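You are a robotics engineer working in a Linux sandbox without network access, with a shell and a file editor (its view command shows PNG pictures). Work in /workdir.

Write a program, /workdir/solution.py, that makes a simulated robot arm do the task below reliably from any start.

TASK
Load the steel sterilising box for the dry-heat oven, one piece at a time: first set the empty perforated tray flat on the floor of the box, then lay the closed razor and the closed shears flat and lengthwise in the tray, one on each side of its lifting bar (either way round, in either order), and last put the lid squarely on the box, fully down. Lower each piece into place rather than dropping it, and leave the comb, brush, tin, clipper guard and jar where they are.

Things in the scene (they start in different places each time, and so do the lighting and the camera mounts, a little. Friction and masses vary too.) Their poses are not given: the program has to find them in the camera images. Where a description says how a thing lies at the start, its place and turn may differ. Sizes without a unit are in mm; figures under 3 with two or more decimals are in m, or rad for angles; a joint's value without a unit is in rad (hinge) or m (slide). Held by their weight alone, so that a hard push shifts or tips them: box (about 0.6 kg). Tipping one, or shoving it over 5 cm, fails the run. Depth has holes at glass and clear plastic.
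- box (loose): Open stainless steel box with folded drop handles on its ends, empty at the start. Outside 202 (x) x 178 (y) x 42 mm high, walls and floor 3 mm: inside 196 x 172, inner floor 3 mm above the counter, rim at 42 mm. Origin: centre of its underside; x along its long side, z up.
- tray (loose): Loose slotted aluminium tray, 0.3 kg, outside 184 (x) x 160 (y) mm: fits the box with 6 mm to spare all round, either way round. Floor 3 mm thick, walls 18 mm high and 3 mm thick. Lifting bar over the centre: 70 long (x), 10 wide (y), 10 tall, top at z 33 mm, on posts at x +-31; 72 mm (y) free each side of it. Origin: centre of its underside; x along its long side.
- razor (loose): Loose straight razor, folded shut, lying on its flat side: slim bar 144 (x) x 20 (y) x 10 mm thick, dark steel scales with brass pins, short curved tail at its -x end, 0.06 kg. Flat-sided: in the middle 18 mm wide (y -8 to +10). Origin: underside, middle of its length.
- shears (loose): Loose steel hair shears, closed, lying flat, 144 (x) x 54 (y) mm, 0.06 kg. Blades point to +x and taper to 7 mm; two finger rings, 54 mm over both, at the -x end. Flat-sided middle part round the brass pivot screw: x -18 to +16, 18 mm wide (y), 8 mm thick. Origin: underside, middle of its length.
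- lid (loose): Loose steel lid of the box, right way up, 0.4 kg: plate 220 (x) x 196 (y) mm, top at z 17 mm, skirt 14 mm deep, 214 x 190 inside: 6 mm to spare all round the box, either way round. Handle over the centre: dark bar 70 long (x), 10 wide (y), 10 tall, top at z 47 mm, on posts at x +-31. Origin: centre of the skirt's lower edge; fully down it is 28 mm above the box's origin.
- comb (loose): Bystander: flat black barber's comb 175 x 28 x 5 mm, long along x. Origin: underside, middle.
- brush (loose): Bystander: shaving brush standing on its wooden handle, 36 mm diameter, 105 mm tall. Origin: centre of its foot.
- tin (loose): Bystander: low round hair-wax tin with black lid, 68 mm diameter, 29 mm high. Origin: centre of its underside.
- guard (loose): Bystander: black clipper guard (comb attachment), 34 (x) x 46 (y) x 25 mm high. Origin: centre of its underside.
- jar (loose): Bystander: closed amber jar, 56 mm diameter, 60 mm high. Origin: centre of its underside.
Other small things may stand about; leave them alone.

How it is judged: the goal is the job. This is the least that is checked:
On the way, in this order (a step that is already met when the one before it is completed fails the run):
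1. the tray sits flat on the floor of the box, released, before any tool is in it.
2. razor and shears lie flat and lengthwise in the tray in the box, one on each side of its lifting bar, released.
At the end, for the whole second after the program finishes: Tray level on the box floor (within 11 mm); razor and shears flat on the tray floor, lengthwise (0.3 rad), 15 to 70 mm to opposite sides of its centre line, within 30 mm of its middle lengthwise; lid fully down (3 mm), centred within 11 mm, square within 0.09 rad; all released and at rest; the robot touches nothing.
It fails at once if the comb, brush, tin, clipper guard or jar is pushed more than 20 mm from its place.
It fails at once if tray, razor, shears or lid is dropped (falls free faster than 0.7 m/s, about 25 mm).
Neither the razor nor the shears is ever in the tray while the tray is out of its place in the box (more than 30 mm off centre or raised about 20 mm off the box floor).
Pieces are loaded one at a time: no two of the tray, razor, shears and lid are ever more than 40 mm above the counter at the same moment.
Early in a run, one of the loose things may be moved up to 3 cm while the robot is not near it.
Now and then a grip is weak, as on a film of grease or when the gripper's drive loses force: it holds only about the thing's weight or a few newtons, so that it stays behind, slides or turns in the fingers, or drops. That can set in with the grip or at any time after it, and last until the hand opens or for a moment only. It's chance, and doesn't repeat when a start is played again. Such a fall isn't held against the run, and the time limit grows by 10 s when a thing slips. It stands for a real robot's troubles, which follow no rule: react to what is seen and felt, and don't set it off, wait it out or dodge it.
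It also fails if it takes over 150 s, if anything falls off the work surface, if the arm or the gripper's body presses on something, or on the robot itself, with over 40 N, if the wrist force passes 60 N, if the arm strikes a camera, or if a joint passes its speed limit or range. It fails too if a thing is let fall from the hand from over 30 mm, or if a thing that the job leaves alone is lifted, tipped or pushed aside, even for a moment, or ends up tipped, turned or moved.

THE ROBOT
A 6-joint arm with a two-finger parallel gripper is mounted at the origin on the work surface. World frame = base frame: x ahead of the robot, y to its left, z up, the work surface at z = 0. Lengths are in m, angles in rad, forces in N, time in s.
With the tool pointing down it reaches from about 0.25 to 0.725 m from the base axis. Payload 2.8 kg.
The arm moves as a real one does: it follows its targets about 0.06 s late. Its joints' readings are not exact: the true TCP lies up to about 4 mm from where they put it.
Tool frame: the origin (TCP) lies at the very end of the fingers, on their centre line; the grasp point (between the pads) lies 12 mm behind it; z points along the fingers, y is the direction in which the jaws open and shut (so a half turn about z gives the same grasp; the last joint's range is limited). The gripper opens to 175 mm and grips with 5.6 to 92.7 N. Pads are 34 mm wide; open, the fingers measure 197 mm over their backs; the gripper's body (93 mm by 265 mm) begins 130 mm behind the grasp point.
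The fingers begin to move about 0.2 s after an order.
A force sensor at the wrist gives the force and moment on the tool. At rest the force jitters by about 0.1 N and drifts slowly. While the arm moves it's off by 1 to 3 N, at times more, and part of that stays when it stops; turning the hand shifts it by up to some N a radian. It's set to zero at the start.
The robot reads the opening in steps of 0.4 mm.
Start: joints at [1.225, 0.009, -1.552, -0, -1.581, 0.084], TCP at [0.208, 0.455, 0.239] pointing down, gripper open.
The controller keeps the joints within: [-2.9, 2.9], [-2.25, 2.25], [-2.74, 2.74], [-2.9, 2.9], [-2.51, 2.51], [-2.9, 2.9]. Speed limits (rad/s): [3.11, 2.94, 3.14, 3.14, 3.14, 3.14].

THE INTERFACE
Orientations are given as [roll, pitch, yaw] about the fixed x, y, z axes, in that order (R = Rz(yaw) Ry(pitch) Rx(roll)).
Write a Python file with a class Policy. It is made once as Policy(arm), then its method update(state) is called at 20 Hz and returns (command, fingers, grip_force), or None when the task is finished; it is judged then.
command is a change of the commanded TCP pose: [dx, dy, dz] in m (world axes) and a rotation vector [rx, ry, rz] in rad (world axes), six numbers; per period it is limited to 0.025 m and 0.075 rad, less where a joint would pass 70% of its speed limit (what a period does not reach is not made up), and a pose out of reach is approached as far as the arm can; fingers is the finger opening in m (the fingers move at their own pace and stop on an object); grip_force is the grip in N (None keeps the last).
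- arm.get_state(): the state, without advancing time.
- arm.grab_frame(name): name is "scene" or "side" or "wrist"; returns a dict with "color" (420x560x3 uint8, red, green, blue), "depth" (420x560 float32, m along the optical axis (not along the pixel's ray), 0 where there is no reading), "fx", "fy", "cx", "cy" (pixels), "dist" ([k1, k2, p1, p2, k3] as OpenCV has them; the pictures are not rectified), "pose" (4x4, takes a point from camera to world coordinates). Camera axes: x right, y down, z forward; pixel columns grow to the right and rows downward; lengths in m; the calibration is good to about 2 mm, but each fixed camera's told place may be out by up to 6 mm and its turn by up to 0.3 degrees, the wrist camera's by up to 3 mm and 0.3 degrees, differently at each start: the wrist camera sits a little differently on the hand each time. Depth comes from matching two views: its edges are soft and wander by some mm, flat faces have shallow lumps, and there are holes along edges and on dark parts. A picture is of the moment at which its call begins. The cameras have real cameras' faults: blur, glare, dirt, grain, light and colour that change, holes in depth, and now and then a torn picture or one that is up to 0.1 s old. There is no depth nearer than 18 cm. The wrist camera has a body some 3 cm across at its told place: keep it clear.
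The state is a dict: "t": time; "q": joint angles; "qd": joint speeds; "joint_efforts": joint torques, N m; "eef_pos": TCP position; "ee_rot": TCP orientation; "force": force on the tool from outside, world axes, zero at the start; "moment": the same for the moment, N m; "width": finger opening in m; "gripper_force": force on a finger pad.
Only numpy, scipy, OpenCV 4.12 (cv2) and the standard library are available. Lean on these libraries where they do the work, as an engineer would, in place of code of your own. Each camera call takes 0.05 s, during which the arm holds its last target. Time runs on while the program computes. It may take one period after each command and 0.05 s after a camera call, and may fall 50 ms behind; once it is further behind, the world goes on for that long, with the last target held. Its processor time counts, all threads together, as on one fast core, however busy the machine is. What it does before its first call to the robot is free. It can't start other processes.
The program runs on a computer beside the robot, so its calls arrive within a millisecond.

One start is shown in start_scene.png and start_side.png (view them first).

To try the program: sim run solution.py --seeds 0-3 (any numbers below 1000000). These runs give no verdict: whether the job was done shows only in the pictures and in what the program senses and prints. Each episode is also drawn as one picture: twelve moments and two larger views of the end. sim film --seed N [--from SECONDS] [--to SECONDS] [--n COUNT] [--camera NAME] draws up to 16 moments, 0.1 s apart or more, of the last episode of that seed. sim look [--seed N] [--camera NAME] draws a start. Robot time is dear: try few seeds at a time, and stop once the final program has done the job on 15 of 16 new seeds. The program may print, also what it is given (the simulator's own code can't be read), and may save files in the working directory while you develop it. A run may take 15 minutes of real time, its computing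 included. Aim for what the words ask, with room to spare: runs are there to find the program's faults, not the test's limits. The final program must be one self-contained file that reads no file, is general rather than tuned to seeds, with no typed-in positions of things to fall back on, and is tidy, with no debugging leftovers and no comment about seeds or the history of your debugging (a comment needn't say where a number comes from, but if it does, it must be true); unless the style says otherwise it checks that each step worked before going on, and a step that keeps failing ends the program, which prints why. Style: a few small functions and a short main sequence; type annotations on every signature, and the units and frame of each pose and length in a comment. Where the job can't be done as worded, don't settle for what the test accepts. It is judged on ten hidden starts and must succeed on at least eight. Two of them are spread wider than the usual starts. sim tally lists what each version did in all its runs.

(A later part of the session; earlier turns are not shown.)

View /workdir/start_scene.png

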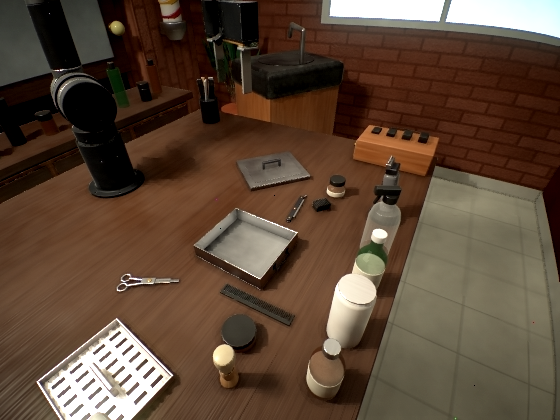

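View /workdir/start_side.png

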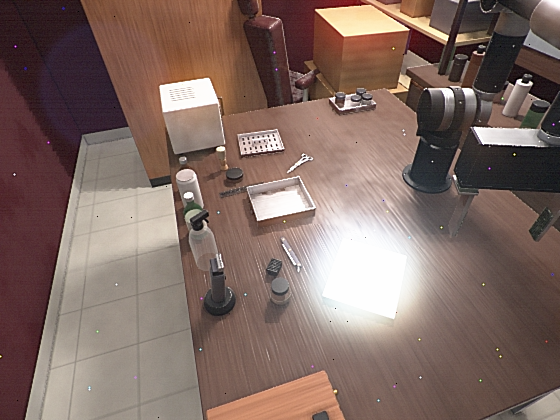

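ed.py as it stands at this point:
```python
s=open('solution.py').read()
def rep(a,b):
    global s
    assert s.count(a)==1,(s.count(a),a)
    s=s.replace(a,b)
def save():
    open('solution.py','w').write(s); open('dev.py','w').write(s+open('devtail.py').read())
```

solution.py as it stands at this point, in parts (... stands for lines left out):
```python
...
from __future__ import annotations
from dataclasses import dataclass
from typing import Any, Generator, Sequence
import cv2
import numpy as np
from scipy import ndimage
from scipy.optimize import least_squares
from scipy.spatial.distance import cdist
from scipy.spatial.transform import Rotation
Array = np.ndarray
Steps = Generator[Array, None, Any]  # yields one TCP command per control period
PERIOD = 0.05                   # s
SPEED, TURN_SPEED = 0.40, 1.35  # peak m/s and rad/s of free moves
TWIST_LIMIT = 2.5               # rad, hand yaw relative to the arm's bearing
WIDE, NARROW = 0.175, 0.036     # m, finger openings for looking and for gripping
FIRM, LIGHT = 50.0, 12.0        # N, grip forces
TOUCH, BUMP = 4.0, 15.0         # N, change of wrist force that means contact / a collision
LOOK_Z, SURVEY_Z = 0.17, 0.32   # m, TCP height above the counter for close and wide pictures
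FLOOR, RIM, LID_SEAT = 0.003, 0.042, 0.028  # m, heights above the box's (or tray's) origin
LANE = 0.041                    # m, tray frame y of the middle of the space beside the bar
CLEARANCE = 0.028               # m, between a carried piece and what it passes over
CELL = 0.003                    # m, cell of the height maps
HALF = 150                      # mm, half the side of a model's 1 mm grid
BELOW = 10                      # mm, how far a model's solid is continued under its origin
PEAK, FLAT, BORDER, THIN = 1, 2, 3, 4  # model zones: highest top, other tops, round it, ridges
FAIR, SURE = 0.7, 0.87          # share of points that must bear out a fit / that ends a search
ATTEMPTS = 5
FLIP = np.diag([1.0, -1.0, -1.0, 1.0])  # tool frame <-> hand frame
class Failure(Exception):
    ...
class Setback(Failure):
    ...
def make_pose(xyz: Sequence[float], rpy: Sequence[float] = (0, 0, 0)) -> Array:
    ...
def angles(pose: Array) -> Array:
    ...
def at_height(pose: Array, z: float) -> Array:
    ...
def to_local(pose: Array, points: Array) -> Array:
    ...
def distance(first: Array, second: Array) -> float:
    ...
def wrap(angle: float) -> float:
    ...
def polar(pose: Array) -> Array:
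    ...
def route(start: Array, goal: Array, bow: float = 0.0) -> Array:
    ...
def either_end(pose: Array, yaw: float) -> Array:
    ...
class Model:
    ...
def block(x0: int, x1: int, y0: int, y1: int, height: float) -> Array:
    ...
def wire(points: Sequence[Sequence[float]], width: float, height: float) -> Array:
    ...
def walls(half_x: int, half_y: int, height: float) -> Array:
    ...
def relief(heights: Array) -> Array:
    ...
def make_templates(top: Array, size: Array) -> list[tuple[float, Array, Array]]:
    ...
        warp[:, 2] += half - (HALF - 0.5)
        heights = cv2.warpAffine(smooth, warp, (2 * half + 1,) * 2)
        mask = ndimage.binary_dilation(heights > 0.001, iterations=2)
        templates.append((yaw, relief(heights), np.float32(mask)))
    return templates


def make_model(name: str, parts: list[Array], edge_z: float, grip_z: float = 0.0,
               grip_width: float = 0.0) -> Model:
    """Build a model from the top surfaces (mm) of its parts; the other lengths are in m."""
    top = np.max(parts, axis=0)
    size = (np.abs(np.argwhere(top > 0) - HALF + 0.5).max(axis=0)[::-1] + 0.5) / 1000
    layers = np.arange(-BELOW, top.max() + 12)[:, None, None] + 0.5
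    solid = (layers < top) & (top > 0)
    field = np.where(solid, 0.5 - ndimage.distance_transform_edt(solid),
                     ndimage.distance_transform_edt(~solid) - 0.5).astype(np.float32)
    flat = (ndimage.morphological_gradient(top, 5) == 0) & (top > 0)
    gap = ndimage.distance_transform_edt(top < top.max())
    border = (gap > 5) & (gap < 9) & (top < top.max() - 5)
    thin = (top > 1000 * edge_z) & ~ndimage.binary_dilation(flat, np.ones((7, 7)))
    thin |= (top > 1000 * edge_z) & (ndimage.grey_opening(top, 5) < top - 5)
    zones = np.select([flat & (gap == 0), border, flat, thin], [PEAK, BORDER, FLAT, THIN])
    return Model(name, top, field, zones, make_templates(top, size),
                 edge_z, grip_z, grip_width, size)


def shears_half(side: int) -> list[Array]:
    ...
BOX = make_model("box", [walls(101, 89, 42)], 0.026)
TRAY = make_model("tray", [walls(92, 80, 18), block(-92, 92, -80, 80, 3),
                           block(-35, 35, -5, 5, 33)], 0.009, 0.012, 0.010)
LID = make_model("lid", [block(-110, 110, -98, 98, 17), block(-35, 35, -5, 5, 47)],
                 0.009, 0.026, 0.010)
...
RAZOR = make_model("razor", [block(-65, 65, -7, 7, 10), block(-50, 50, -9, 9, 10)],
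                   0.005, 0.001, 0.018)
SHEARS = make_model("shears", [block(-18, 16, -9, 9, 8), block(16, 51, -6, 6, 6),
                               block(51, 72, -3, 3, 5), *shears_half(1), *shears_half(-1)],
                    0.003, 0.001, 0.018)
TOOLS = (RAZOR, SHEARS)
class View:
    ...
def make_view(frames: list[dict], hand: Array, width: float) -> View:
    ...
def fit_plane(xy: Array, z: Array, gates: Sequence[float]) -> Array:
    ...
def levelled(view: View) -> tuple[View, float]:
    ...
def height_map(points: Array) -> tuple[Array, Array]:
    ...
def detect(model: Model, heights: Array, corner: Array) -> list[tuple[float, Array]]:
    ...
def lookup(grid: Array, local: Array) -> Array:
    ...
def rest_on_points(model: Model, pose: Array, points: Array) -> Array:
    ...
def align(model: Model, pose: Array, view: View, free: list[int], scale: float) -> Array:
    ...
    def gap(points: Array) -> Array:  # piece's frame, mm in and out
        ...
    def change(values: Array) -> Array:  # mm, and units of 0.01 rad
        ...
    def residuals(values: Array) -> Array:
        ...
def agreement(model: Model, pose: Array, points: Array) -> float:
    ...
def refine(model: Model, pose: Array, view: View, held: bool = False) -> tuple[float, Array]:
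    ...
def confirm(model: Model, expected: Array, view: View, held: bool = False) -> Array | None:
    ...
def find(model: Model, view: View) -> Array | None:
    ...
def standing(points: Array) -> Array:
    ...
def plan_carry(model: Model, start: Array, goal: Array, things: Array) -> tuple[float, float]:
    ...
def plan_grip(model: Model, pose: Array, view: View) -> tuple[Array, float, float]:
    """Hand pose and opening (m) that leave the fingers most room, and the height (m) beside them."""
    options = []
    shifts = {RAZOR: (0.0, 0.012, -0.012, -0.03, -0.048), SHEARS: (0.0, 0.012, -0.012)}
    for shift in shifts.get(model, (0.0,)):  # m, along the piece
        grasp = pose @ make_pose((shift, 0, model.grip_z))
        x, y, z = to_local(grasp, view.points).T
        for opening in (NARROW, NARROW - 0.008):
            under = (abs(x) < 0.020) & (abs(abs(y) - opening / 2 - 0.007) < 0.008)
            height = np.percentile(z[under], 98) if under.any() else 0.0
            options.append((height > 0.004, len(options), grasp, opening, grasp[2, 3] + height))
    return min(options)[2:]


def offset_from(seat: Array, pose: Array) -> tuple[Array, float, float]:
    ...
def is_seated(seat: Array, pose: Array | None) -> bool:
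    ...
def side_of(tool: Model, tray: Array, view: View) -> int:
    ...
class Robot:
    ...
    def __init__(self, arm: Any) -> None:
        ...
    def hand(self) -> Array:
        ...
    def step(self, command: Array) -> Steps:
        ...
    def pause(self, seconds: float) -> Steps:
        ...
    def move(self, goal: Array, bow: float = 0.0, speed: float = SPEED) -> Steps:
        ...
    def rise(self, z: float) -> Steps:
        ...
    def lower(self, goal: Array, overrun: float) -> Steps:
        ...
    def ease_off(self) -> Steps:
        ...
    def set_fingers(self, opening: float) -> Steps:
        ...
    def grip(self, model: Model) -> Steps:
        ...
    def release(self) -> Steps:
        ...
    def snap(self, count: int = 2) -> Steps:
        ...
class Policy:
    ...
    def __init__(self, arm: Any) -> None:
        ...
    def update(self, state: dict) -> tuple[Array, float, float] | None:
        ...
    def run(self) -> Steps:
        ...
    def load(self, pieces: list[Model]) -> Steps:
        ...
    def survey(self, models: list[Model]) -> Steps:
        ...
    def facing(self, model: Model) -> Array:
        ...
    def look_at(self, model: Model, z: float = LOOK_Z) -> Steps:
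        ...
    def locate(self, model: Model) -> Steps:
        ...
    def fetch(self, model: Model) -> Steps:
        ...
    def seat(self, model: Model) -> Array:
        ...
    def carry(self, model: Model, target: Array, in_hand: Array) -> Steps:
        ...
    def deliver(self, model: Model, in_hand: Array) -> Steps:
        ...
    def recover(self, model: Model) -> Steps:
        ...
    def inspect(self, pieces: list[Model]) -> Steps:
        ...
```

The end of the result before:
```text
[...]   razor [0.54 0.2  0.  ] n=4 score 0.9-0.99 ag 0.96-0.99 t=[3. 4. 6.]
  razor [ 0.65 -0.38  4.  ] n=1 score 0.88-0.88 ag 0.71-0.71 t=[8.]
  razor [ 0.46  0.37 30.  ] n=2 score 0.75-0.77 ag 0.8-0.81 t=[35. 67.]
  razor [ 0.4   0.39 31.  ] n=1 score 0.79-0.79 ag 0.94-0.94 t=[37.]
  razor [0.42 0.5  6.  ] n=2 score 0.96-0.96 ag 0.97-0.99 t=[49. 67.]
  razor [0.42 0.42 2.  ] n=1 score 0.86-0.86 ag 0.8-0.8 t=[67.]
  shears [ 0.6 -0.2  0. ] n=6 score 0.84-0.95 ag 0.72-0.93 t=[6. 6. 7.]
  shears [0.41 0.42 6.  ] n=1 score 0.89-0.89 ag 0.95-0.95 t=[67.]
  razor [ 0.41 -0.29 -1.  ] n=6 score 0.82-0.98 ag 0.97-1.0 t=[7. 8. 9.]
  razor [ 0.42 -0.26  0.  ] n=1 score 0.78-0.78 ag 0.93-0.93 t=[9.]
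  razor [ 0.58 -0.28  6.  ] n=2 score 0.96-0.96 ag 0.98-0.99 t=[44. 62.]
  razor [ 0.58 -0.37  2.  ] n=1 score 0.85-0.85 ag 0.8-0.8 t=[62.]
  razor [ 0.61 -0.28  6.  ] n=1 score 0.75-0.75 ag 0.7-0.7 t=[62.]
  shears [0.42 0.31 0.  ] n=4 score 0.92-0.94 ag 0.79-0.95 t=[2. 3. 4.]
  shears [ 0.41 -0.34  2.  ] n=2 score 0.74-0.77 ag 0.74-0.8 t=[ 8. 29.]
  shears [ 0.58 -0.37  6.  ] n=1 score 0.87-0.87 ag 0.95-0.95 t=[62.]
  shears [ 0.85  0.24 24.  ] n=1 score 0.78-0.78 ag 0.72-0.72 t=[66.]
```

```bash
cd /workdir; awk 'length>100{print FILENAME": "FNR}' solution.py; cat -n solution.py | sed -n '1,50p;185,760p'
```

```text
solution.py: 411
solution.py: 520
     1	"""Load the sterilising box: tray, razor, shears, lid.
     2	
     3	The wrist depth camera maps the counter. Each piece is found by matching a model of its top
     4	surface, gripped, measured again in the hand, lowered by feel and checked by sight.
     5	
     6	Units: m, rad, N, s, unless marked mm. A pose is a 4x4 matrix, in the world frame unless noted.
     7	The "hand" frame is the tool frame turned half about its x axis, so that its z points up.
     8	"""
     9	from __future__ import annotations
    10	
    11	from dataclasses import dataclass
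    12	from typing import Any, Generator, Sequence
    13	
    14	import cv2
    15	import numpy as np
    16	from scipy import ndimage
    17	from scipy.optimize import least_squares
    18	from scipy.spatial.distance import cdist
    19	from scipy.spatial.transform import Rotation
    20	
    21	Array = np.ndarray
    22	Steps = Generator[Array, None, Any]  # yields one TCP command per control period
    23	
    24	PERIOD = 0.05                   # s
    25	SPEED, TURN_SPEED = 0.40, 1.35  # peak m/s and rad/s of free moves
    26	TWIST_LIMIT = 2.5               # rad, hand yaw relative to the arm's bearing
    27	WIDE, NARROW = 0.175, 0.036     # m, finger openings for looking and for gripping
    28	FIRM, LIGHT = 50.0, 12.0        # N, grip forces
    29	TOUCH, BUMP = 4.0, 15.0         # N, change of wrist force that means contact / a collision
    30	LOOK_Z, SURVEY_Z = 0.17, 0.32   # m, TCP height above the counter for close and wide pictures
    31	FLOOR, RIM, LID_SEAT = 0.003, 0.042, 0.028  # m, heights above the box's (or tray's) origin
    32	LANE = 0.041                    # m, tray frame y of the middle of the space beside the bar
    33	CLEARANCE = 0.028               # m, between a carried piece and what it passes over
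    34	CELL = 0.003                    # m, cell of the height maps
    35	HALF = 150                      # mm, half the side of a model's 1 mm grid
    36	BELOW = 10                      # mm, how far a model's solid is continued under its origin
    37	PEAK, FLAT, BORDER, THIN = 1, 2, 3, 4  # model zones: highest top, other tops, round it, ridges
    38	FAIR, SURE = 0.7, 0.87          # share of points that must bear out a fit / that ends a search
    39	ATTEMPTS = 5
    40	FLIP = np.diag([1.0, -1.0, -1.0, 1.0])  # tool frame <-> hand frame
    41	
    42	
    43	class Failure(Exception):
    44	    """The job cannot go on; the message says why."""
    45	
    46	
    47	class Setback(Failure):
    48	    """A step did not work, but is worth another try."""
    49	
    50	
   185	            for a in np.linspace(0, 2 * np.pi, 9)]
   186	    return [wire(ring, 4, 5), wire([(-49, side * 10.5), (-18, side * 5.5)], 5, 6)]
   187	
   188	
   189	BOX = make_model("box", [walls(101, 89, 42)], 0.026)
   190	TRAY = make_model("tray", [walls(92, 80, 18), block(-92, 92, -80, 80, 3),
   191	                           block(-35, 35, -5, 5, 33)], 0.009, 0.012, 0.010)
   192	LID = make_model("lid", [block(-110, 110, -98, 98, 17), block(-35, 35, -5, 5, 47)],
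   193	                 0.009, 0.026, 0.010)
   194	# The razor is modelled without its tail, centred on its body, so that it fits either way up.
   195	RAZOR = make_model("razor", [block(-65, 65, -7, 7, 10), block(-50, 50, -9, 9, 10)],
   196	                   0.005, 0.001, 0.018)
   197	SHEARS = make_model("shears", [block(-18, 16, -9, 9, 8), block(16, 51, -6, 6, 6),
   198	                               block(51, 72, -3, 3, 5), *shears_half(1), *shears_half(-1)],
   199	                    0.003, 0.001, 0.018)
   200	TOOLS = (RAZOR, SHEARS)
   201	
   202	
   203	# ---------------------------------------------------------------- perception
   204	
   205	@dataclass
   206	class View:
   207	    """Depth points and the camera's position; m, world frame."""
   208	    points: Array
   209	    camera: Array
   210	
   211	
   212	def make_view(frames: list[dict], hand: Array, width: float) -> View:
   213	    """Points of wrist frames taken at rest, less those on the fingers (`width` m apart)."""
   214	    frame = frames[-1]
   215	    depths = np.array([f["depth"] for f in frames])
   216	    depth = np.where(depths.min(axis=0) > 0, depths.mean(axis=0), depths.max(axis=0))
   217	    jump = ndimage.maximum_filter(depth, 5) - ndimage.minimum_filter(depth + (depth == 0), 5)
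   218	    rows, cols = np.nonzero((depth > 0) & (jump < 0.06))
   219	    if rows.size < 1000:
   220	        raise Setback("the wrist camera gives no depth")
   221	    matrix = np.array([[frame["fx"], 0, frame["cx"]], [0, frame["fy"], frame["cy"]], [0, 0, 1]])
   222	    pixels = np.column_stack([cols, rows]).astype(np.float32)[:, None]
   223	    rays = cv2.undistortPoints(pixels, matrix, np.asarray(frame["dist"]))[:, 0]
   224	    points = np.column_stack([rays, np.ones(len(rays))]) * depth[rows, cols, None]
   225	    points = points @ frame["pose"][:3, :3].T + frame["pose"][:3, 3]
   226	    x, y, z = to_local(hand, points).T
   227	    finger = (abs(x) < 0.024) & (abs(abs(y) - width / 2 - 0.01) < 0.014) & (z > -0.012)
   228	    return View(points[~finger], frame["pose"][:3, 3])
   229	
   230	
   231	def fit_plane(xy: Array, z: Array, gates: Sequence[float]) -> Array:
   232	    """Slopes in x and y, and offset, of the plane that most points fit as the gate narrows."""
   233	    design, plane = np.column_stack([xy, np.ones(len(z))]), np.array([0, 0, np.median(z)])
   234	    for gate in gates:
   235	        near = abs(design @ plane - z) < gate
   236	        if near.sum() > 20:
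   237	            plane = np.linalg.lstsq(design[near], z[near], rcond=None)[0]
   238	    return plane
   239	
   240	
   241	def levelled(view: View) -> tuple[View, float]:
   242	    """The view with heights taken from the counter, and the counter's height (m) as it was."""
   243	    low = view.points[abs(view.points[:, 2]) < 0.013][::15]
   244	    if len(low) < 100:
   245	        raise Setback("the counter is not in sight")
   246	    plane = fit_plane(low[:, :2], low[:, 2], (0.003, 0.002, 0.0015, 0.0015))
   247	    points = view.points.copy()
   248	    points[:, 2] -= points[:, :2] @ plane[:2] + plane[2]
   249	    counter = view.camera[:2] @ plane[:2] + plane[2]
   250	    return View(points[points[:, 2] > -0.01], view.camera - (0, 0, counter)), counter
   251	
   252	
   253	def height_map(points: Array) -> tuple[Array, Array]:
   254	    """Mean height (m) per cell as [y, x], small holes filled; world x, y of the first cell."""
   255	    corner = points[:, :2].min(axis=0)
   256	    col, row = np.rint((points[:, :2] - corner) / CELL).astype(int).T
   257	    shape = (row.max() + 1, col.max() + 1)
   258	    count, total = (np.bincount(row * shape[1] + col, w, np.prod(shape)).reshape(shape)
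   259	                    for w in (None, points[:, 2]))
   260	    gap, nearest = ndimage.distance_transform_edt(count == 0, return_indices=True)
   261	    return np.float32((total / np.maximum(count, 1))[tuple(nearest)] * (gap < 8)), corner
   262	
   263	
   264	def detect(model: Model, heights: Array, corner: Array) -> list[tuple[float, Array]]:
   265	    """The four best matches in a height map, as (similarity up to 1, level pose)."""
   266	    seen = np.minimum(relief(heights), 2 * model.templates[0][1].max())
   267	    scores = np.array([
   268	        2 * cv2.filter2D(seen, -1, shape, borderType=cv2.BORDER_CONSTANT)
   269	        / (cv2.filter2D(seen ** 2, -1, mask, borderType=cv2.BORDER_CONSTANT) + (shape ** 2).sum())
   270	        for _, shape, mask in model.templates])
   271	    matches = []
   272	    for _ in range(4):
   273	        turn, row, col = np.unravel_index(scores.argmax(), scores.shape)
   274	        x, y = corner + CELL * np.array([col, row])
   275	        pose = make_pose((x, y, 0), (0, 0, model.templates[turn][0]))
   276	        matches.append((float(scores[turn, row, col]), pose))
   277	        similar = (turn + np.arange(-18, 19)) % len(scores)  # within a quarter turn
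   278	        scores[similar, max(row - 15, 0):row + 16, max(col - 15, 0):col + 16] = 0
   279	    return matches
   280	
   281	
   282	def lookup(grid: Array, local: Array) -> Array:
   283	    """Values of a model's grid under points (m) given in the model's frame."""
   284	    col, row = np.clip(np.floor(local[:, :2] * 1000).astype(int) + HALF, 0, 2 * HALF - 1).T
   285	    return grid[row, col]
   286	
   287	
   288	def rest_on_points(model: Model, pose: Array, points: Array) -> Array:
   289	    """The pose raised and tilted so that the model's flat tops meet the points over them."""
   290	    local = to_local(pose, points)
   291	    zones = (PEAK, FLAT, THIN) if model in TOOLS else (PEAK, FLAT)
   292	    local = local[np.isin(lookup(model.zones, local), zones) & (abs(local[:, 2]) < 0.11)]
   293	    if len(local) < 50:
   294	        return pose
   295	    along, across, lift = fit_plane(local[:, :2], local[:, 2] - lookup(model.top, local) / 1000,
   296	                                    (0.02, 0.01, 0.005, 0.003))
   297	    roll = 0.0 if model in TOOLS else np.arctan(across)
   298	    return pose @ make_pose((0, 0, lift), (roll, -np.arctan(along), 0))
   299	
   300	
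   301	def align(model: Model, pose: Array, view: View, free: list[int], scale: float) -> Array:
   302	    """Improve a pose: points on the piece pull its surface, rays that pass it push it aside.
   303	
   304	    `free` picks from x, y, z, roll, pitch, yaw in the piece's frame; `scale` (mm) is the
   305	    distance from the surface beyond which a point loses its pull.
   306	    """
   307	    def gap(points: Array) -> Array:  # piece's frame, mm in and out
   308	        index = points[:, ::-1] + (BELOW - 0.5, HALF - 0.5, HALF - 0.5)
   309	        return ndimage.map_coordinates(model.field, index.T, order=1, mode="nearest")
   310	
   311	    def change(values: Array) -> Array:  # mm, and units of 0.01 rad
   312	        full = np.zeros(6)
   313	        full[free] = values
   314	        return make_pose(full[:3], full[3:] / 100)
   315	
   316	    def residuals(values: Array) -> Array:
   317	        step = change(values)
   318	        return np.concatenate([gap(to_local(step, on)), np.minimum(gap(to_local(step, past)), 0),
   319	                               0.2 * values])
   320	
   321	    local, eye = to_local(pose, view.points), to_local(pose, view.camera)
   322	    high, flat = local[:, 2] > model.edge_z, lookup(model.zones, local) == FLAT
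   323	    on = 1000 * local[(high & ~flat) | (flat & (np.arange(len(local)) % 7 == 0))]
   324	    low = local[~high]
   325	    past = 1000 * (eye + (low - eye) * (model.edge_z - eye[2]) / (low[:, 2:] - eye[2]))
   326	    on, past = (p[abs(gap(p)) < 3 * scale] for p in (on, past))
   327	    on, past = (p[::1 + len(p) // 4000] for p in (on, past))
   328	    step = change(least_squares(residuals, np.zeros(len(free)), loss="cauchy", f_scale=scale,
   329	                                max_nfev=12, ftol=1e-4).x)
   330	    step[:3, 3] /= 1000
   331	    return pose @ step
   332	
   333	
   334	def agreement(model: Model, pose: Array, points: Array) -> float:
   335	    """Share of the points that bear the pose out, in the model's least supported zone."""
   336	    local = to_local(pose, points)
   337	    cell = np.clip(np.floor(local[:, :2] * 500).astype(int) + HALF // 2, 0, HALF - 1) @ (HALF, 1)
   338	    highest = np.full(HALF ** 2, -np.inf)  # mm, per 2 mm cell
   339	    np.maximum.at(highest, cell, 1000 * local[:, 2])
   340	    zone, z = lookup(model.zones, local), highest[cell]
   341	    apart = (z < model.top.max() - 4) | (z > model.top.max() + 8)  # ground, or a tall neighbour
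   342	    good = np.select([zone == BORDER, zone == THIN], [apart, z > 1000 * model.edge_z],
   343	                     abs(z - lookup(model.top, local)) < 3.5)
   344	    if np.isin(zone, (PEAK, FLAT, THIN)).sum() < 250:
   345	        return 0.0
   346	    return min(good[zone == k].mean() for k in (PEAK, FLAT, BORDER, THIN) if (zone == k).sum() > 30)
   347	
   348	
   349	def refine(model: Model, pose: Array, view: View, held: bool = False) -> tuple[float, Array]:
   350	    """Fit a piece exactly, starting from a rough pose; returns the agreement and the pose."""
   351	    near = (abs(to_local(pose, view.points)[:, :2]) < model.size + 0.04).all(axis=1)
   352	    if model is BOX:  # leave out whatever lies on its rim
   353	        near &= view.points[:, 2] < RIM + 0.002
   354	    view = View(view.points[near], view.camera)
   355	    free = ([0, 1, 2, 4] if held else [0, 1, 5] if model is BOX
   356	            else [0, 1, 2, 4, 5] if model in TOOLS else [0, 1, 2, 3, 4, 5])
   357	    own = view.points[view.points[:, 2] > pose[2, 3] - CLEARANCE] if held else view.points
   358	    pose = rest_on_points(model, pose, own)
   359	    for scale in (3.0, 1.5, 1.0):
   360	        pose = align(model, pose, view, free, scale)
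   361	    return agreement(model, pose, own) if pose[2, 3] > -0.002 else 0.0, pose
   362	
   363	
   364	def confirm(model: Model, expected: Array, view: View, held: bool = False) -> Array | None:
   365	    """The exact pose of a piece that should be near a known one; None if it is not there."""
   366	    share, pose = refine(model, expected, view, held)
   367	    return pose if share > FAIR else None
   368	
   369	
   370	def find(model: Model, view: View) -> Array | None:
   371	    """The piece's pose, wherever it lies in the view; None if it is not there."""
   372	    best_share, best = FAIR, None
   373	    for score, rough in detect(model, *height_map(view.points)):
   374	        if score < 0.45 or best_share > SURE:
   375	            break
   376	        share, pose = refine(model, rough, view)
   377	        if model in TOOLS:  # any narrow strip resembles a tool, so the likeness counts too
   378	            share *= np.sqrt(score)
   379	        if share > best_share:
   380	            best_share, best = share, pose
   381	    return best
   382	
   383	
   384	def standing(points: Array) -> Array:
   385	    """World points (m), about 1 cm apart, on the tops of whatever stands on the counter."""
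   386	    heights, corner = height_map(points)
   387	    tops = ndimage.maximum_filter(ndimage.grey_opening(heights, 3), 3)[::3, ::3]
   388	    rows, cols = np.nonzero(tops > 0.004)
   389	    return np.column_stack([corner + 3 * CELL * np.column_stack([cols, rows]), tops[rows, cols]])
   390	
   391	
   392	# ---------------------------------------------------------------- planning and checks
   393	
   394	def plan_carry(model: Model, start: Array, goal: Array, things: Array) -> tuple[float, float]:
   395	    """Bow (m) of the route over the least clutter, and the height (m) to carry the piece at."""
   396	    options = []
   397	    for bow in np.linspace(0, 0.24, 4) * distance(start, goal):
   398	        path, tallest, clutter = route(start, goal, bow)[::2], RIM + 0.005, 0
< truncated lines 267-365 >
...")
   498	        yield from self.pause(0.1)
   499	
   500	    def rise(self, z: float) -> Steps:
   501	        """Go straight up to TCP height z (m), unless already there."""
   502	        if self.hand()[2, 3] < z - 0.01:
   503	            yield from self.move(at_height(self.hand(), z))
   504	
   505	    def lower(self, goal: Array, overrun: float) -> Steps:
   506	        """Sink towards a pose and up to `overrun` (m) past it, until something bears the hand.
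   507	
   508	        Returns how far (m) above the pose the hand came to rest.
   509	        """
   510	        unloaded = self.state["force"][2]
   511	        while self.state["force"][2] - unloaded < TOUCH:
   512	            dx, dy, dz = goal[:3, 3] - self.hand()[:3, 3]
   513	            if dz > overrun:
   514	                break
   515	            sink = np.clip(4 * (-dz - 0.006), 0.010, 0.027) * PERIOD
   516	            yield from self.step(np.array([0.1 * dx, 0.1 * dy, -sink, 0, 0, 0]))
   517	        return self.hand()[2, 3] - goal[2, 3]
   518	
   519	    def ease_off(self) -> Steps:
   520	        """Lift the fingertips about 1 mm off a surface, with a jog that overcomes joint friction."""
   521	        yield from self.step(np.array([0, 0, 0.005, 0, 0, 0]))
   522	        yield from self.pause(0.15)
   523	        yield from self.step(np.array([0, 0, -0.003, 0, 0, 0]))
   524	
   525	    def set_fingers(self, opening: float) -> Steps:
   526	        """Order an opening (m) and wait until the fingers reach it or stop on something."""
   527	        self.opening, widths = opening, [self.state["width"]]
   528	        while abs(widths[-1] - opening) > 0.002 and len(widths) < 30:
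   529	            yield from self.step(np.zeros(6))
   530	            widths.append(self.state["width"])
   531	            if len(widths) > 9 and np.ptp(widths[-4:]) < 0.0005:
   532	                break
   533	
   534	    def grip(self, model: Model) -> Steps:
   535	        """Close on a piece and check its width."""
   536	        self.grip_force = FIRM
   537	        yield from self.set_fingers(0.0)
   538	        if abs(self.state["width"] - model.grip_width) > 0.0035:
   539	            raise Setback(f"the fingers did not close properly on the {model.name}")
   540	        self.held = model
   541	
   542	    def release(self) -> Steps:
   543	        """Open the fingers just enough to come away."""
   544	        self.held = None
   545	        yield from self.set_fingers(NARROW - 0.006)
   546	
   547	    def snap(self, count: int = 2) -> Steps:
   548	        """Let the arm settle and return a levelled view made of `count` wrist frames."""
   549	        yield from self.pause(0.2)
   550	        frames = [self.arm.grab_frame("wrist") for _ in range(count)]
   551	        told = make_pose(self.state["eef_pos"], self.state["ee_rot"]) @ FLIP
   552	        view, self.counter = levelled(make_view(frames, told, self.state["width"]))
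   553	        return view
   554	
   555	
   556	# ---------------------------------------------------------------- the task
   557	
   558	class Policy:
   559	    """Runs the task as one generator, a control period at a time."""
   560	
   561	    def __init__(self, arm: Any) -> None:
   562	        self.robot = Robot(arm)
   563	        self.where: dict[Model, Array] = {}   # last known pose of each piece
   564	        self.origin: dict[Model, Array] = {}  # where each piece first lay
   565	        self.sides = {RAZOR: 0, SHEARS: 0}    # side of the tray each tool is known to lie on
   566	        self.things = np.zeros((0, 3))        # m, world points on what stood about at the survey
   567	        self.yaw = 0.0                        # rad, world yaw of the hand at the box
   568	        self.steps = self.run()
   569	
   570	    def update(self, state: dict) -> tuple[Array, float, float] | None:
   571	        """Return the next command, finger opening (m) and grip force (N); None when finished."""
   572	        self.robot.state = state
   573	        try:
   574	            return next(self.steps), self.robot.opening, self.robot.grip_force
   575	        except StopIteration:
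   576	            print("The box is loaded and closed.")
   577	        except Failure as reason:
   578	            print(f"Giving up: {reason}.")
   579	        return None
   580	
   581	    def run(self) -> Steps:
   582	        """The main sequence."""
   583	        yield from self.survey([BOX, TRAY, RAZOR, SHEARS, LID])
   584	        self.yaw = polar(self.where[BOX])[1]
   585	        yield from self.locate(BOX)
   586	        for pieces in ([TRAY], [RAZOR, SHEARS], [LID]):
   587	            yield from self.load(pieces)
   588	
   589	    def load(self, pieces: list[Model]) -> Steps:
   590	        """Bring pieces to the box one by one until all of them are seen to be in place."""
   591	        missing, tries = pieces, dict.fromkeys(pieces, 0)
   592	        while missing:
   593	            model = missing[0]
   594	            if tries[model] == ATTEMPTS:
   595	                raise Failure(f"the {model.name} is not in place after {ATTEMPTS} tries")
   596	            tries[model] += 1
   597	            try:
   598	                yield from self.deliver(model, (yield from self.fetch(model)))
   599	            except Setback as reason:
   600	                print(f"Try {tries[model]} with the {model.name}: {reason}.")
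   601	                yield from self.recover(model)
   602	            if distance(self.where[model], self.where[BOX]) < 0.3:
   603	                missing = yield from self.inspect(pieces)
   604	
   605	    def survey(self, models: list[Model]) -> Steps:
   606	        """Sweep the wrist camera over the counter and note roughly where the pieces lie."""
   607	        yield from self.robot.rise(LOOK_Z)
   608	        self.robot.opening, clouds = WIDE, []
   609	        for bearing in np.linspace(1.0, -1.0, 7) * np.copysign(1, polar(self.robot.hand())[1]):
   610	            yield from self.robot.move(make_pose((0, 0, 0), (0, 0, bearing))
   611	                                       @ make_pose((0.52, 0, SURVEY_Z), (0, 0, np.pi / 2)))
   612	            clouds.append((yield from self.robot.snap(1)).points)
   613	        points = np.vstack(clouds)
   614	        self.things = standing(points)
   615	        radius = np.hypot(points[:, 0], points[:, 1])
   616	        heights, corner = height_map(points[(radius < 0.82) & (points[:, 0] > 0.15)])
   617	        for model in models:
   618	            places = [pose for _, pose in detect(model, heights, corner)]
   619	            if model in self.where:  # searched for there in vain: prefer another place
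   620	                places.sort(key=lambda pose: distance(pose, self.where[model]) < 0.05)
   621	            self.where[model] = places[0]
   622	        yield from self.robot.pause(PERIOD)
   623	
   624	    def facing(self, model: Model) -> Array:
   625	        """A piece's pose, from the end that spares the hand most turning on its way to the box."""
   626	        return either_end(self.where[model], self.yaw)
   627	
   628	    def look_at(self, model: Model, z: float = LOOK_Z) -> Steps:
   629	        """Return a view of a piece's last known place, from TCP height z (m) or safely above."""
   630	        robot, pose = self.robot, self.facing(model)
   631	        goal = make_pose(pose[:3, 3], (0, 0, angles(pose)[2])) @ make_pose((-0.03, 0, 0))
   632	        if model is BOX:  # placing at the yaw of this picture cancels the camera's mounting error
   633	            self.yaw = angles(goal)[2]
   634	        bow = 0.08 * distance(robot.hand(), goal)
   635	        gaps = cdist(self.things[:, :2], route(robot.hand(), goal, bow)[:, :2]).min(axis=1)
   636	        safe = max(LOOK_Z, self.things[gaps < 0.125, 2].max(initial=0) + 0.03)
   637	        yield from robot.rise(safe)
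   638	        robot.opening = WIDE
   639	        yield from robot.move(at_height(goal, max(z, safe)), bow)
   640	        yield from robot.set_fingers(WIDE)
   641	        return (yield from robot.snap())
   642	
   643	    def locate(self, model: Model) -> Steps:
   644	        """Measure a piece from straight above, widening the search if need be; returns the view."""
   645	        for search_z in (LOOK_Z, LOOK_Z + 0.06, SURVEY_Z, None):
   646	            if search_z is None:
   647	                yield from self.survey([model])
   648	            expected = self.where[model]
   649	            for z in (search_z or LOOK_Z, LOOK_Z):  # a second look if it lies off to one side
   650	                view = yield from self.look_at(model, z)
   651	                pose = find(model, view)
   652	                if pose is None:
   653	                    break
   654	                shift, _, turn = offset_from(self.where[model], pose)
   655	                self.where[model] = pose
   656	                if np.hypot(*shift[:2]) < 0.035 and turn < 0.5:
   657	                    return view
   658	            self.where[model] = expected
   659	        raise Failure(f"the {model.name} cannot be found")
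   660	
   661	    def fetch(self, model: Model) -> Steps:
   662	        """Find a piece and grip it; returns its expected pose in the hand frame."""
   663	        robot = self.robot
   664	        view = yield from self.locate(model)
   665	        self.origin.setdefault(model, self.where[model])
   666	        grasp, robot.opening, beside = plan_grip(model, self.facing(model), view)
   667	        yield from robot.move(at_height(grasp, robot.hand()[2, 3]))
   668	        yield from robot.set_fingers(robot.opening)
   669	        top = grasp[2, 3] - model.grip_z + model.top.max() / 1000
   670	        yield from robot.move(at_height(grasp, max(top, beside) + 0.008))
   671	        short = yield from robot.lower(grasp, 0.009 if model in TOOLS else -0.001)
   672	        if short > 0.009:
   673	            raise Setback(f"something keeps the fingers from the {model.name}")
   674	        if model in TOOLS:
   675	            yield from robot.ease_off()
   676	        yield from robot.grip(model)
   677	        return np.linalg.inv(grasp) @ self.where[model]
   678	
   679	    def seat(self, model: Model) -> Array:
   680	        """The pose at which a piece belongs, turned as the hand faces the box."""
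   681	        if model not in TOOLS:
   682	            return self.facing(BOX) @ make_pose((0, 0, FLOOR if model is TRAY else LID_SEAT))
   683	        side = -self.sides[SHEARS if model is RAZOR else RAZOR] or 1
   684	        return self.facing(TRAY) @ make_pose((0, side * LANE, FLOOR))
   685	
   686	    def carry(self, model: Model, target: Array, in_hand: Array) -> Steps:
   687	        """Carry the held piece to above a target; returns the hand pose that will put it there.
   688	
   689	        `in_hand` is the piece's expected pose in the hand frame; it is measured on arrival.
   690	        """
   691	        robot = self.robot
   692	        if in_hand[0, 0] < 0:
   693	            target = target @ make_pose((0, 0, 0), (0, 0, np.pi))
   694	        goal = target @ np.linalg.inv(in_hand)
   695	        bow, z = plan_carry(model, robot.hand(), goal, self.things)
   696	        droop = abs(robot.hand()[2, :2]) @ model.size
   697	        yield from robot.rise(z + droop + model.grip_z)
   698	        yield from robot.move(at_height(goal, z + model.grip_z), bow)
   699	        view = yield from robot.snap()
   700	        pose = confirm(model, robot.hand() @ in_hand, view, held=True)
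   701	        if pose is None:
   702	            raise Setback(f"the hold on the {model.name} does not look right")
   703	        goal = target @ np.linalg.inv(pose) @ robot.hand()
   704	        yield from robot.pause(PERIOD)
   705	        return goal
   706	
   707	    def deliver(self, model: Model, in_hand: Array) -> Steps:
   708	        """Take the held piece (`in_hand`: its pose in the hand frame) to its seat and let go."""
   709	        robot, seat = self.robot, self.seat(model)
   710	        goal = yield from self.carry(model, seat, in_hand)
   711	        yield from robot.move(at_height(goal, goal[2, 3] - seat[2, 3] + RIM + 0.012), speed=0.08)
   712	        short = yield from robot.lower(goal, 0.010)
   713	        if short > 0.007:
   714	            raise Setback(f"the {model.name} stops {1000 * short:.0f} mm above its seat")
   715	        yield from robot.ease_off()
   716	        yield from robot.release()
   717	        self.where[model] = seat
   718	
   719	    def recover(self, model: Model) -> Steps:
   720	        """Free the hand after a setback, putting a piece that is still held back where it lay."""
   721	        robot = self.robot
   722	        try:
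   723	            yield from robot.pause(0.3)
   724	            if robot.held:
   725	                home = either_end(self.origin[model], angles(robot.hand())[2])
   726	                goal = home @ make_pose((0, 0, model.grip_z))
   727	                bow, z = plan_carry(model, robot.hand(), goal, self.things)
   728	                yield from robot.rise(z + 0.04)
   729	                yield from robot.move(at_height(goal, z + 0.04), bow)
   730	                robot.grip_force = LIGHT  # so that a piece hanging askew turns flat as it lands
   731	                yield from robot.lower(goal, 0.010)
   732	                yield from robot.ease_off()
   733	        except Setback as reason:
   734	            if robot.held:
   735	                raise
   736	            print(f"While putting it back, {reason}.")
   737	        if robot.opening == 0.0:  # the piece lies under the hand, or has fallen from there
   738	            self.where[model] = at_height(robot.hand(), 0.0)
   739	            yield from robot.release()
   740	
   741	    def inspect(self, pieces: list[Model]) -> Steps:
   742	        """Look at the box; returns those of the pieces that are not in their place."""
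   743	        view = yield from self.look_at(BOX)
   744	        if LID in pieces and is_seated(self.seat(LID), confirm(LID, self.seat(LID), view)):
   745	            return []
   746	        box = confirm(BOX, self.where[BOX], view)
   747	        box = find(BOX, view) if box is None else box
   748	        if box is not None:  # else a fallen piece hides it
   749	            self.where[BOX] = box
   750	        if LID in pieces:
   751	            return pieces
   752	        seat = self.seat(TRAY)
   753	        tray = confirm(TRAY, seat, view)
   754	        if is_seated(seat, tray):
   755	            self.where[TRAY] = make_pose((*tray[:2, 3], FLOOR), (0, 0, angles(tray)[2]))
   756	        if TRAY in pieces:
   757	            return [] if is_seated(seat, tray) else pieces
   758	        self.sides = {tool: side_of(tool, self.facing(TRAY), view) for tool in TOOLS}
   759	        if self.sides[SHEARS] == self.sides[RAZOR]:
   760	            self.sides[SHEARS] = 0
```

```bash
cd /workdir; python3 - <<'E'
from ed import *
rep('''                yield from self.recover(model)
            if distance(self.where[model], self.where[BOX]) < 0.3:
                missing = yield from self.inspect(pieces)
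''','''                loose = self.robot.held is None
                yield from self.recover(model)
                if loose and distance(self.where[model], self.where[BOX]) > 0.3:
                    continue  # nothing has happened at the box
            missing = yield from self.inspect(pieces)
''')
rep('''"""Hand pose and opening (m) that leave the fingers most room, and the height (m) beside them."""''','''"""Hand pose and opening (m) that give the fingers room; world height (m) under them."""''')
rep('''"""Lift the fingertips about 1 mm off a surface, with a jog that overcomes joint friction."""''','''"""Come about 1 mm off a surface, with a jog to overcome the joints' friction."""''')
rep('''        unloaded = self.state["force"][2]
''','''        yield from self.pause(0.1)
        unloaded = self.state["force"][2]
''')
rep('''def make_model(name: str, parts: list[Array], edge_z''','''def make_model(name: str, parts: list[Array], edge_z''')
rep('''    free = ([0, 1, 2, 4] if held''','''    # The pads fix a held piece's roll and yaw, the box stands level, a tool is too slim for roll.
    free = ([0, 1, 2, 4] if held''')
rep('''    return agreement(model, pose, own) if pose[2, 3] > -0.002 else 0.0, pose
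''','''    sunk = pose[2, 3] < -0.002
    return (0.0 if sunk else agreement(model, pose, own)), pose
''')
save()
E
awk 'length>100{print FILENAME": "FNR}' solution.py
(cat dev.py; cat <<'E'

_seat=Policy.seat; DONE=set()
def seat(s,m):
    r=_seat(s,m)
    if s.robot.held in (TRAY,LID) and m not in DONE:
        DONE.add(m); print('WRONG SEAT'); r=r@make_pose((.012,.015,0))
    return r
Policy.seat=seat
E
) > i1.py;  sim run i1.py --seeds 12 | grep -v "carry \[0.* 0.075\]\|detect box"
```

```text
seed 12: ran (141.69 s, 7.14 s of it while the program computed)
  peaks (forces smoothed over 0.04 s; joint_speed as a share of its limit): {'wrist_N': 20.86, 'joint_speed': 0.45}
  printed:
    15.8  fit box ag=1.00 [407.2 504.5   0. ] [0.    0.    0.139]
    19.9  fit tray ag=0.95 [ 496.6 -365.1    0.1] [-0.    -0.     2.785]
    23.7  lower short=1.0 peak=0.5 counter=0.2 xy [-0.4 -0.5]
    WRONG SEAT
    28.7  HELD tray ag=1.00 [417.4 522.3  74.1] [-0.002 -0.004 -3.002] d [-1.1 -0.7  0.5] [-0.002 -0.002  0.   ]
    30.1  lower short=39.2 peak=18.4 counter=0.9 xy [-0.  -0.2]
    Try 1 with the tray: the tray stops 39 mm above its seat.
    38.9  lower short=3.0 peak=11.9 counter=0.9 xy [0.2 0.1]
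    44.3  fit tray ag=0.00 [406.6 503.9   0. ] [ 0.    -0.001  0.14 ] d [-0.7 -0.3 -3. ] [ 0.    -0.001  0.001]
    48.3  fit tray ag=0.96 [ 496.2 -363.7    0. ] [-0.001  0.     2.785]
    52.0  lower short=1.0 peak=1.4 counter=0.2 xy [0.1 0.3]
    56.9  HELD tray ag=1.00 [407.4 505.3  74.4] [-0.002 -0.005 -3.002] d [-1.2 -0.6  0.6] [-0.003 -0.003  0.   ]
    60.3  lower short=0.4 peak=11.3 counter=0.8 xy [0. 0.]
    63.0  fit tray ag=0.96 [406.  502.5   3.1] [ 0.    -0.001  0.137] d [-1.8 -1.8  0.1] [ 0.    -0.001 -0.001]
    66.5  fit razor ag=0.98 [ 642.6 -204.2   -0.1] [-0.     0.002  2.876]
    69.9  lower short=-1.1 peak=11.9 counter=0.4 xy [-0.1 -0. ]
    74.9  HELD razor ag=1.00 [401.1 543.   74.5] [ 0.    -0.005 -3.004] d [-1.8  0.8  1.8] [-0.    -0.002 -0.   ]
    78.1  lower short=0.3 peak=7.2 counter=1.0 xy [0. 0.]
    80.8  fit tray ag=0.88 [405.8 502.5   3.1] [0.002 0.001 0.134] d [-1.7 -1.8  0.1] [ 0.002  0.001 -0.005]
    80.8  fit razor ag=0.98 [398.8 541.7   5.9] [-0.    -0.002  0.12 ]
    82.8  fit shears ag=0.97 [453.9 300.7   0. ] [-0.     0.002  2.987]
    86.2  lower short=-1.3 peak=16.3 counter=0.0 xy [-0.4  0.2]
    Try 1 with the shears: the shears slipped from the fingers.
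    90.1  fit tray ag=0.89 [406.  502.4   3.1] [0.    0.    0.137] d [-1.7 -1.8  0.1] [ 0.     0.    -0.002]
    90.1  fit razor ag=0.98 [399.5 542.    6. ] [-0.    -0.002  0.12 ]
    92.1  fit shears ag=0.96 [454.2 299.9   0. ] [-0.     0.004  2.983]
    95.6  lower short=-1.2 peak=16.3 counter=-0.0 xy [-0.4  0.2]
    98.3  HELD shears ag=1.00 [410.5 461.7  74.1] [ 0.004 -0.013 -3.004] d [-0.5 -1.   1.7] [-0.    -0.011 -0.   ]
    101.5  lower short=0.9 peak=11.8 counter=0.8 xy [0. 0.]
    104.2  fit tray ag=0.78 [406.1 502.3   3.2] [-0.001  0.     0.138] d [-1.6 -2.   0.2] [-0.001  0.    -0.001]
    104.2  fit razor ag=0.99 [399.2 541.7   6. ] [-0.    -0.002  0.123]
    104.2  fit shears ag=0.91 [411.1 459.9   6.1] [ 0.     0.002 -2.997]
    107.0  fit lid ag=0.98 [512.1  70.4   0.9] [ 0.001 -0.002  2.007]
    110.8  lower short=0.9 peak=0.6 counter=0.1 xy [-0.  -0.4]
    WRONG SEAT
    114.1  HELD lid ag=1.00 [414.7 521.2  74.3] [ 0.001 -0.003 -3.   ] d [1.2 0.1 0.5] [-0.001 -0.003  0.   ]
    115.5  lower short=14.9 peak=15.5 counter=0.8 xy [ 0.7 -0.3]
    Try 1 with the lid: the lid stops 15 mm above its seat.
    122.3  lower short=-0.6 peak=14.8 counter=0.8 xy [-0.   0.4]
    125.9  fit lid ag=0.00 [414.3 500.6 -10.8] [-0.002  0.002  0.141] d [  6.3  -4.8 -38.8] [-0.002  0.002  0.002]
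    128.1  fit lid ag=0.94 [510.8  70.8   0.9] [-0.001 -0.002  2.005]
    131.9  lower short=0.8 peak=0.3 counter=0.1 xy [ 0.  -0.6]
    135.2  HELD lid ag=1.00 [404.7 504.5  74.4] [ 0.001 -0.004 -3.001] d [ 1.3 -0.   0.6] [-0.001 -0.004  0.   ]
    137.5  lower short=1.4 peak=4.3 counter=0.8 xy [ 0.4 -0.2]
    140.1  fit lid ag=0.99 [406.6 504.   29. ] [0.    0.002 0.137] d [-0.8 -0.3  1. ] [ 0.     0.002 -0.002]
    The box is loaded and closed.
    140.125 /workdir/d/r1799218899.35.pkl
seed 12 drawn, picture: /workdir/pics/film_19_12.png
1 run
```

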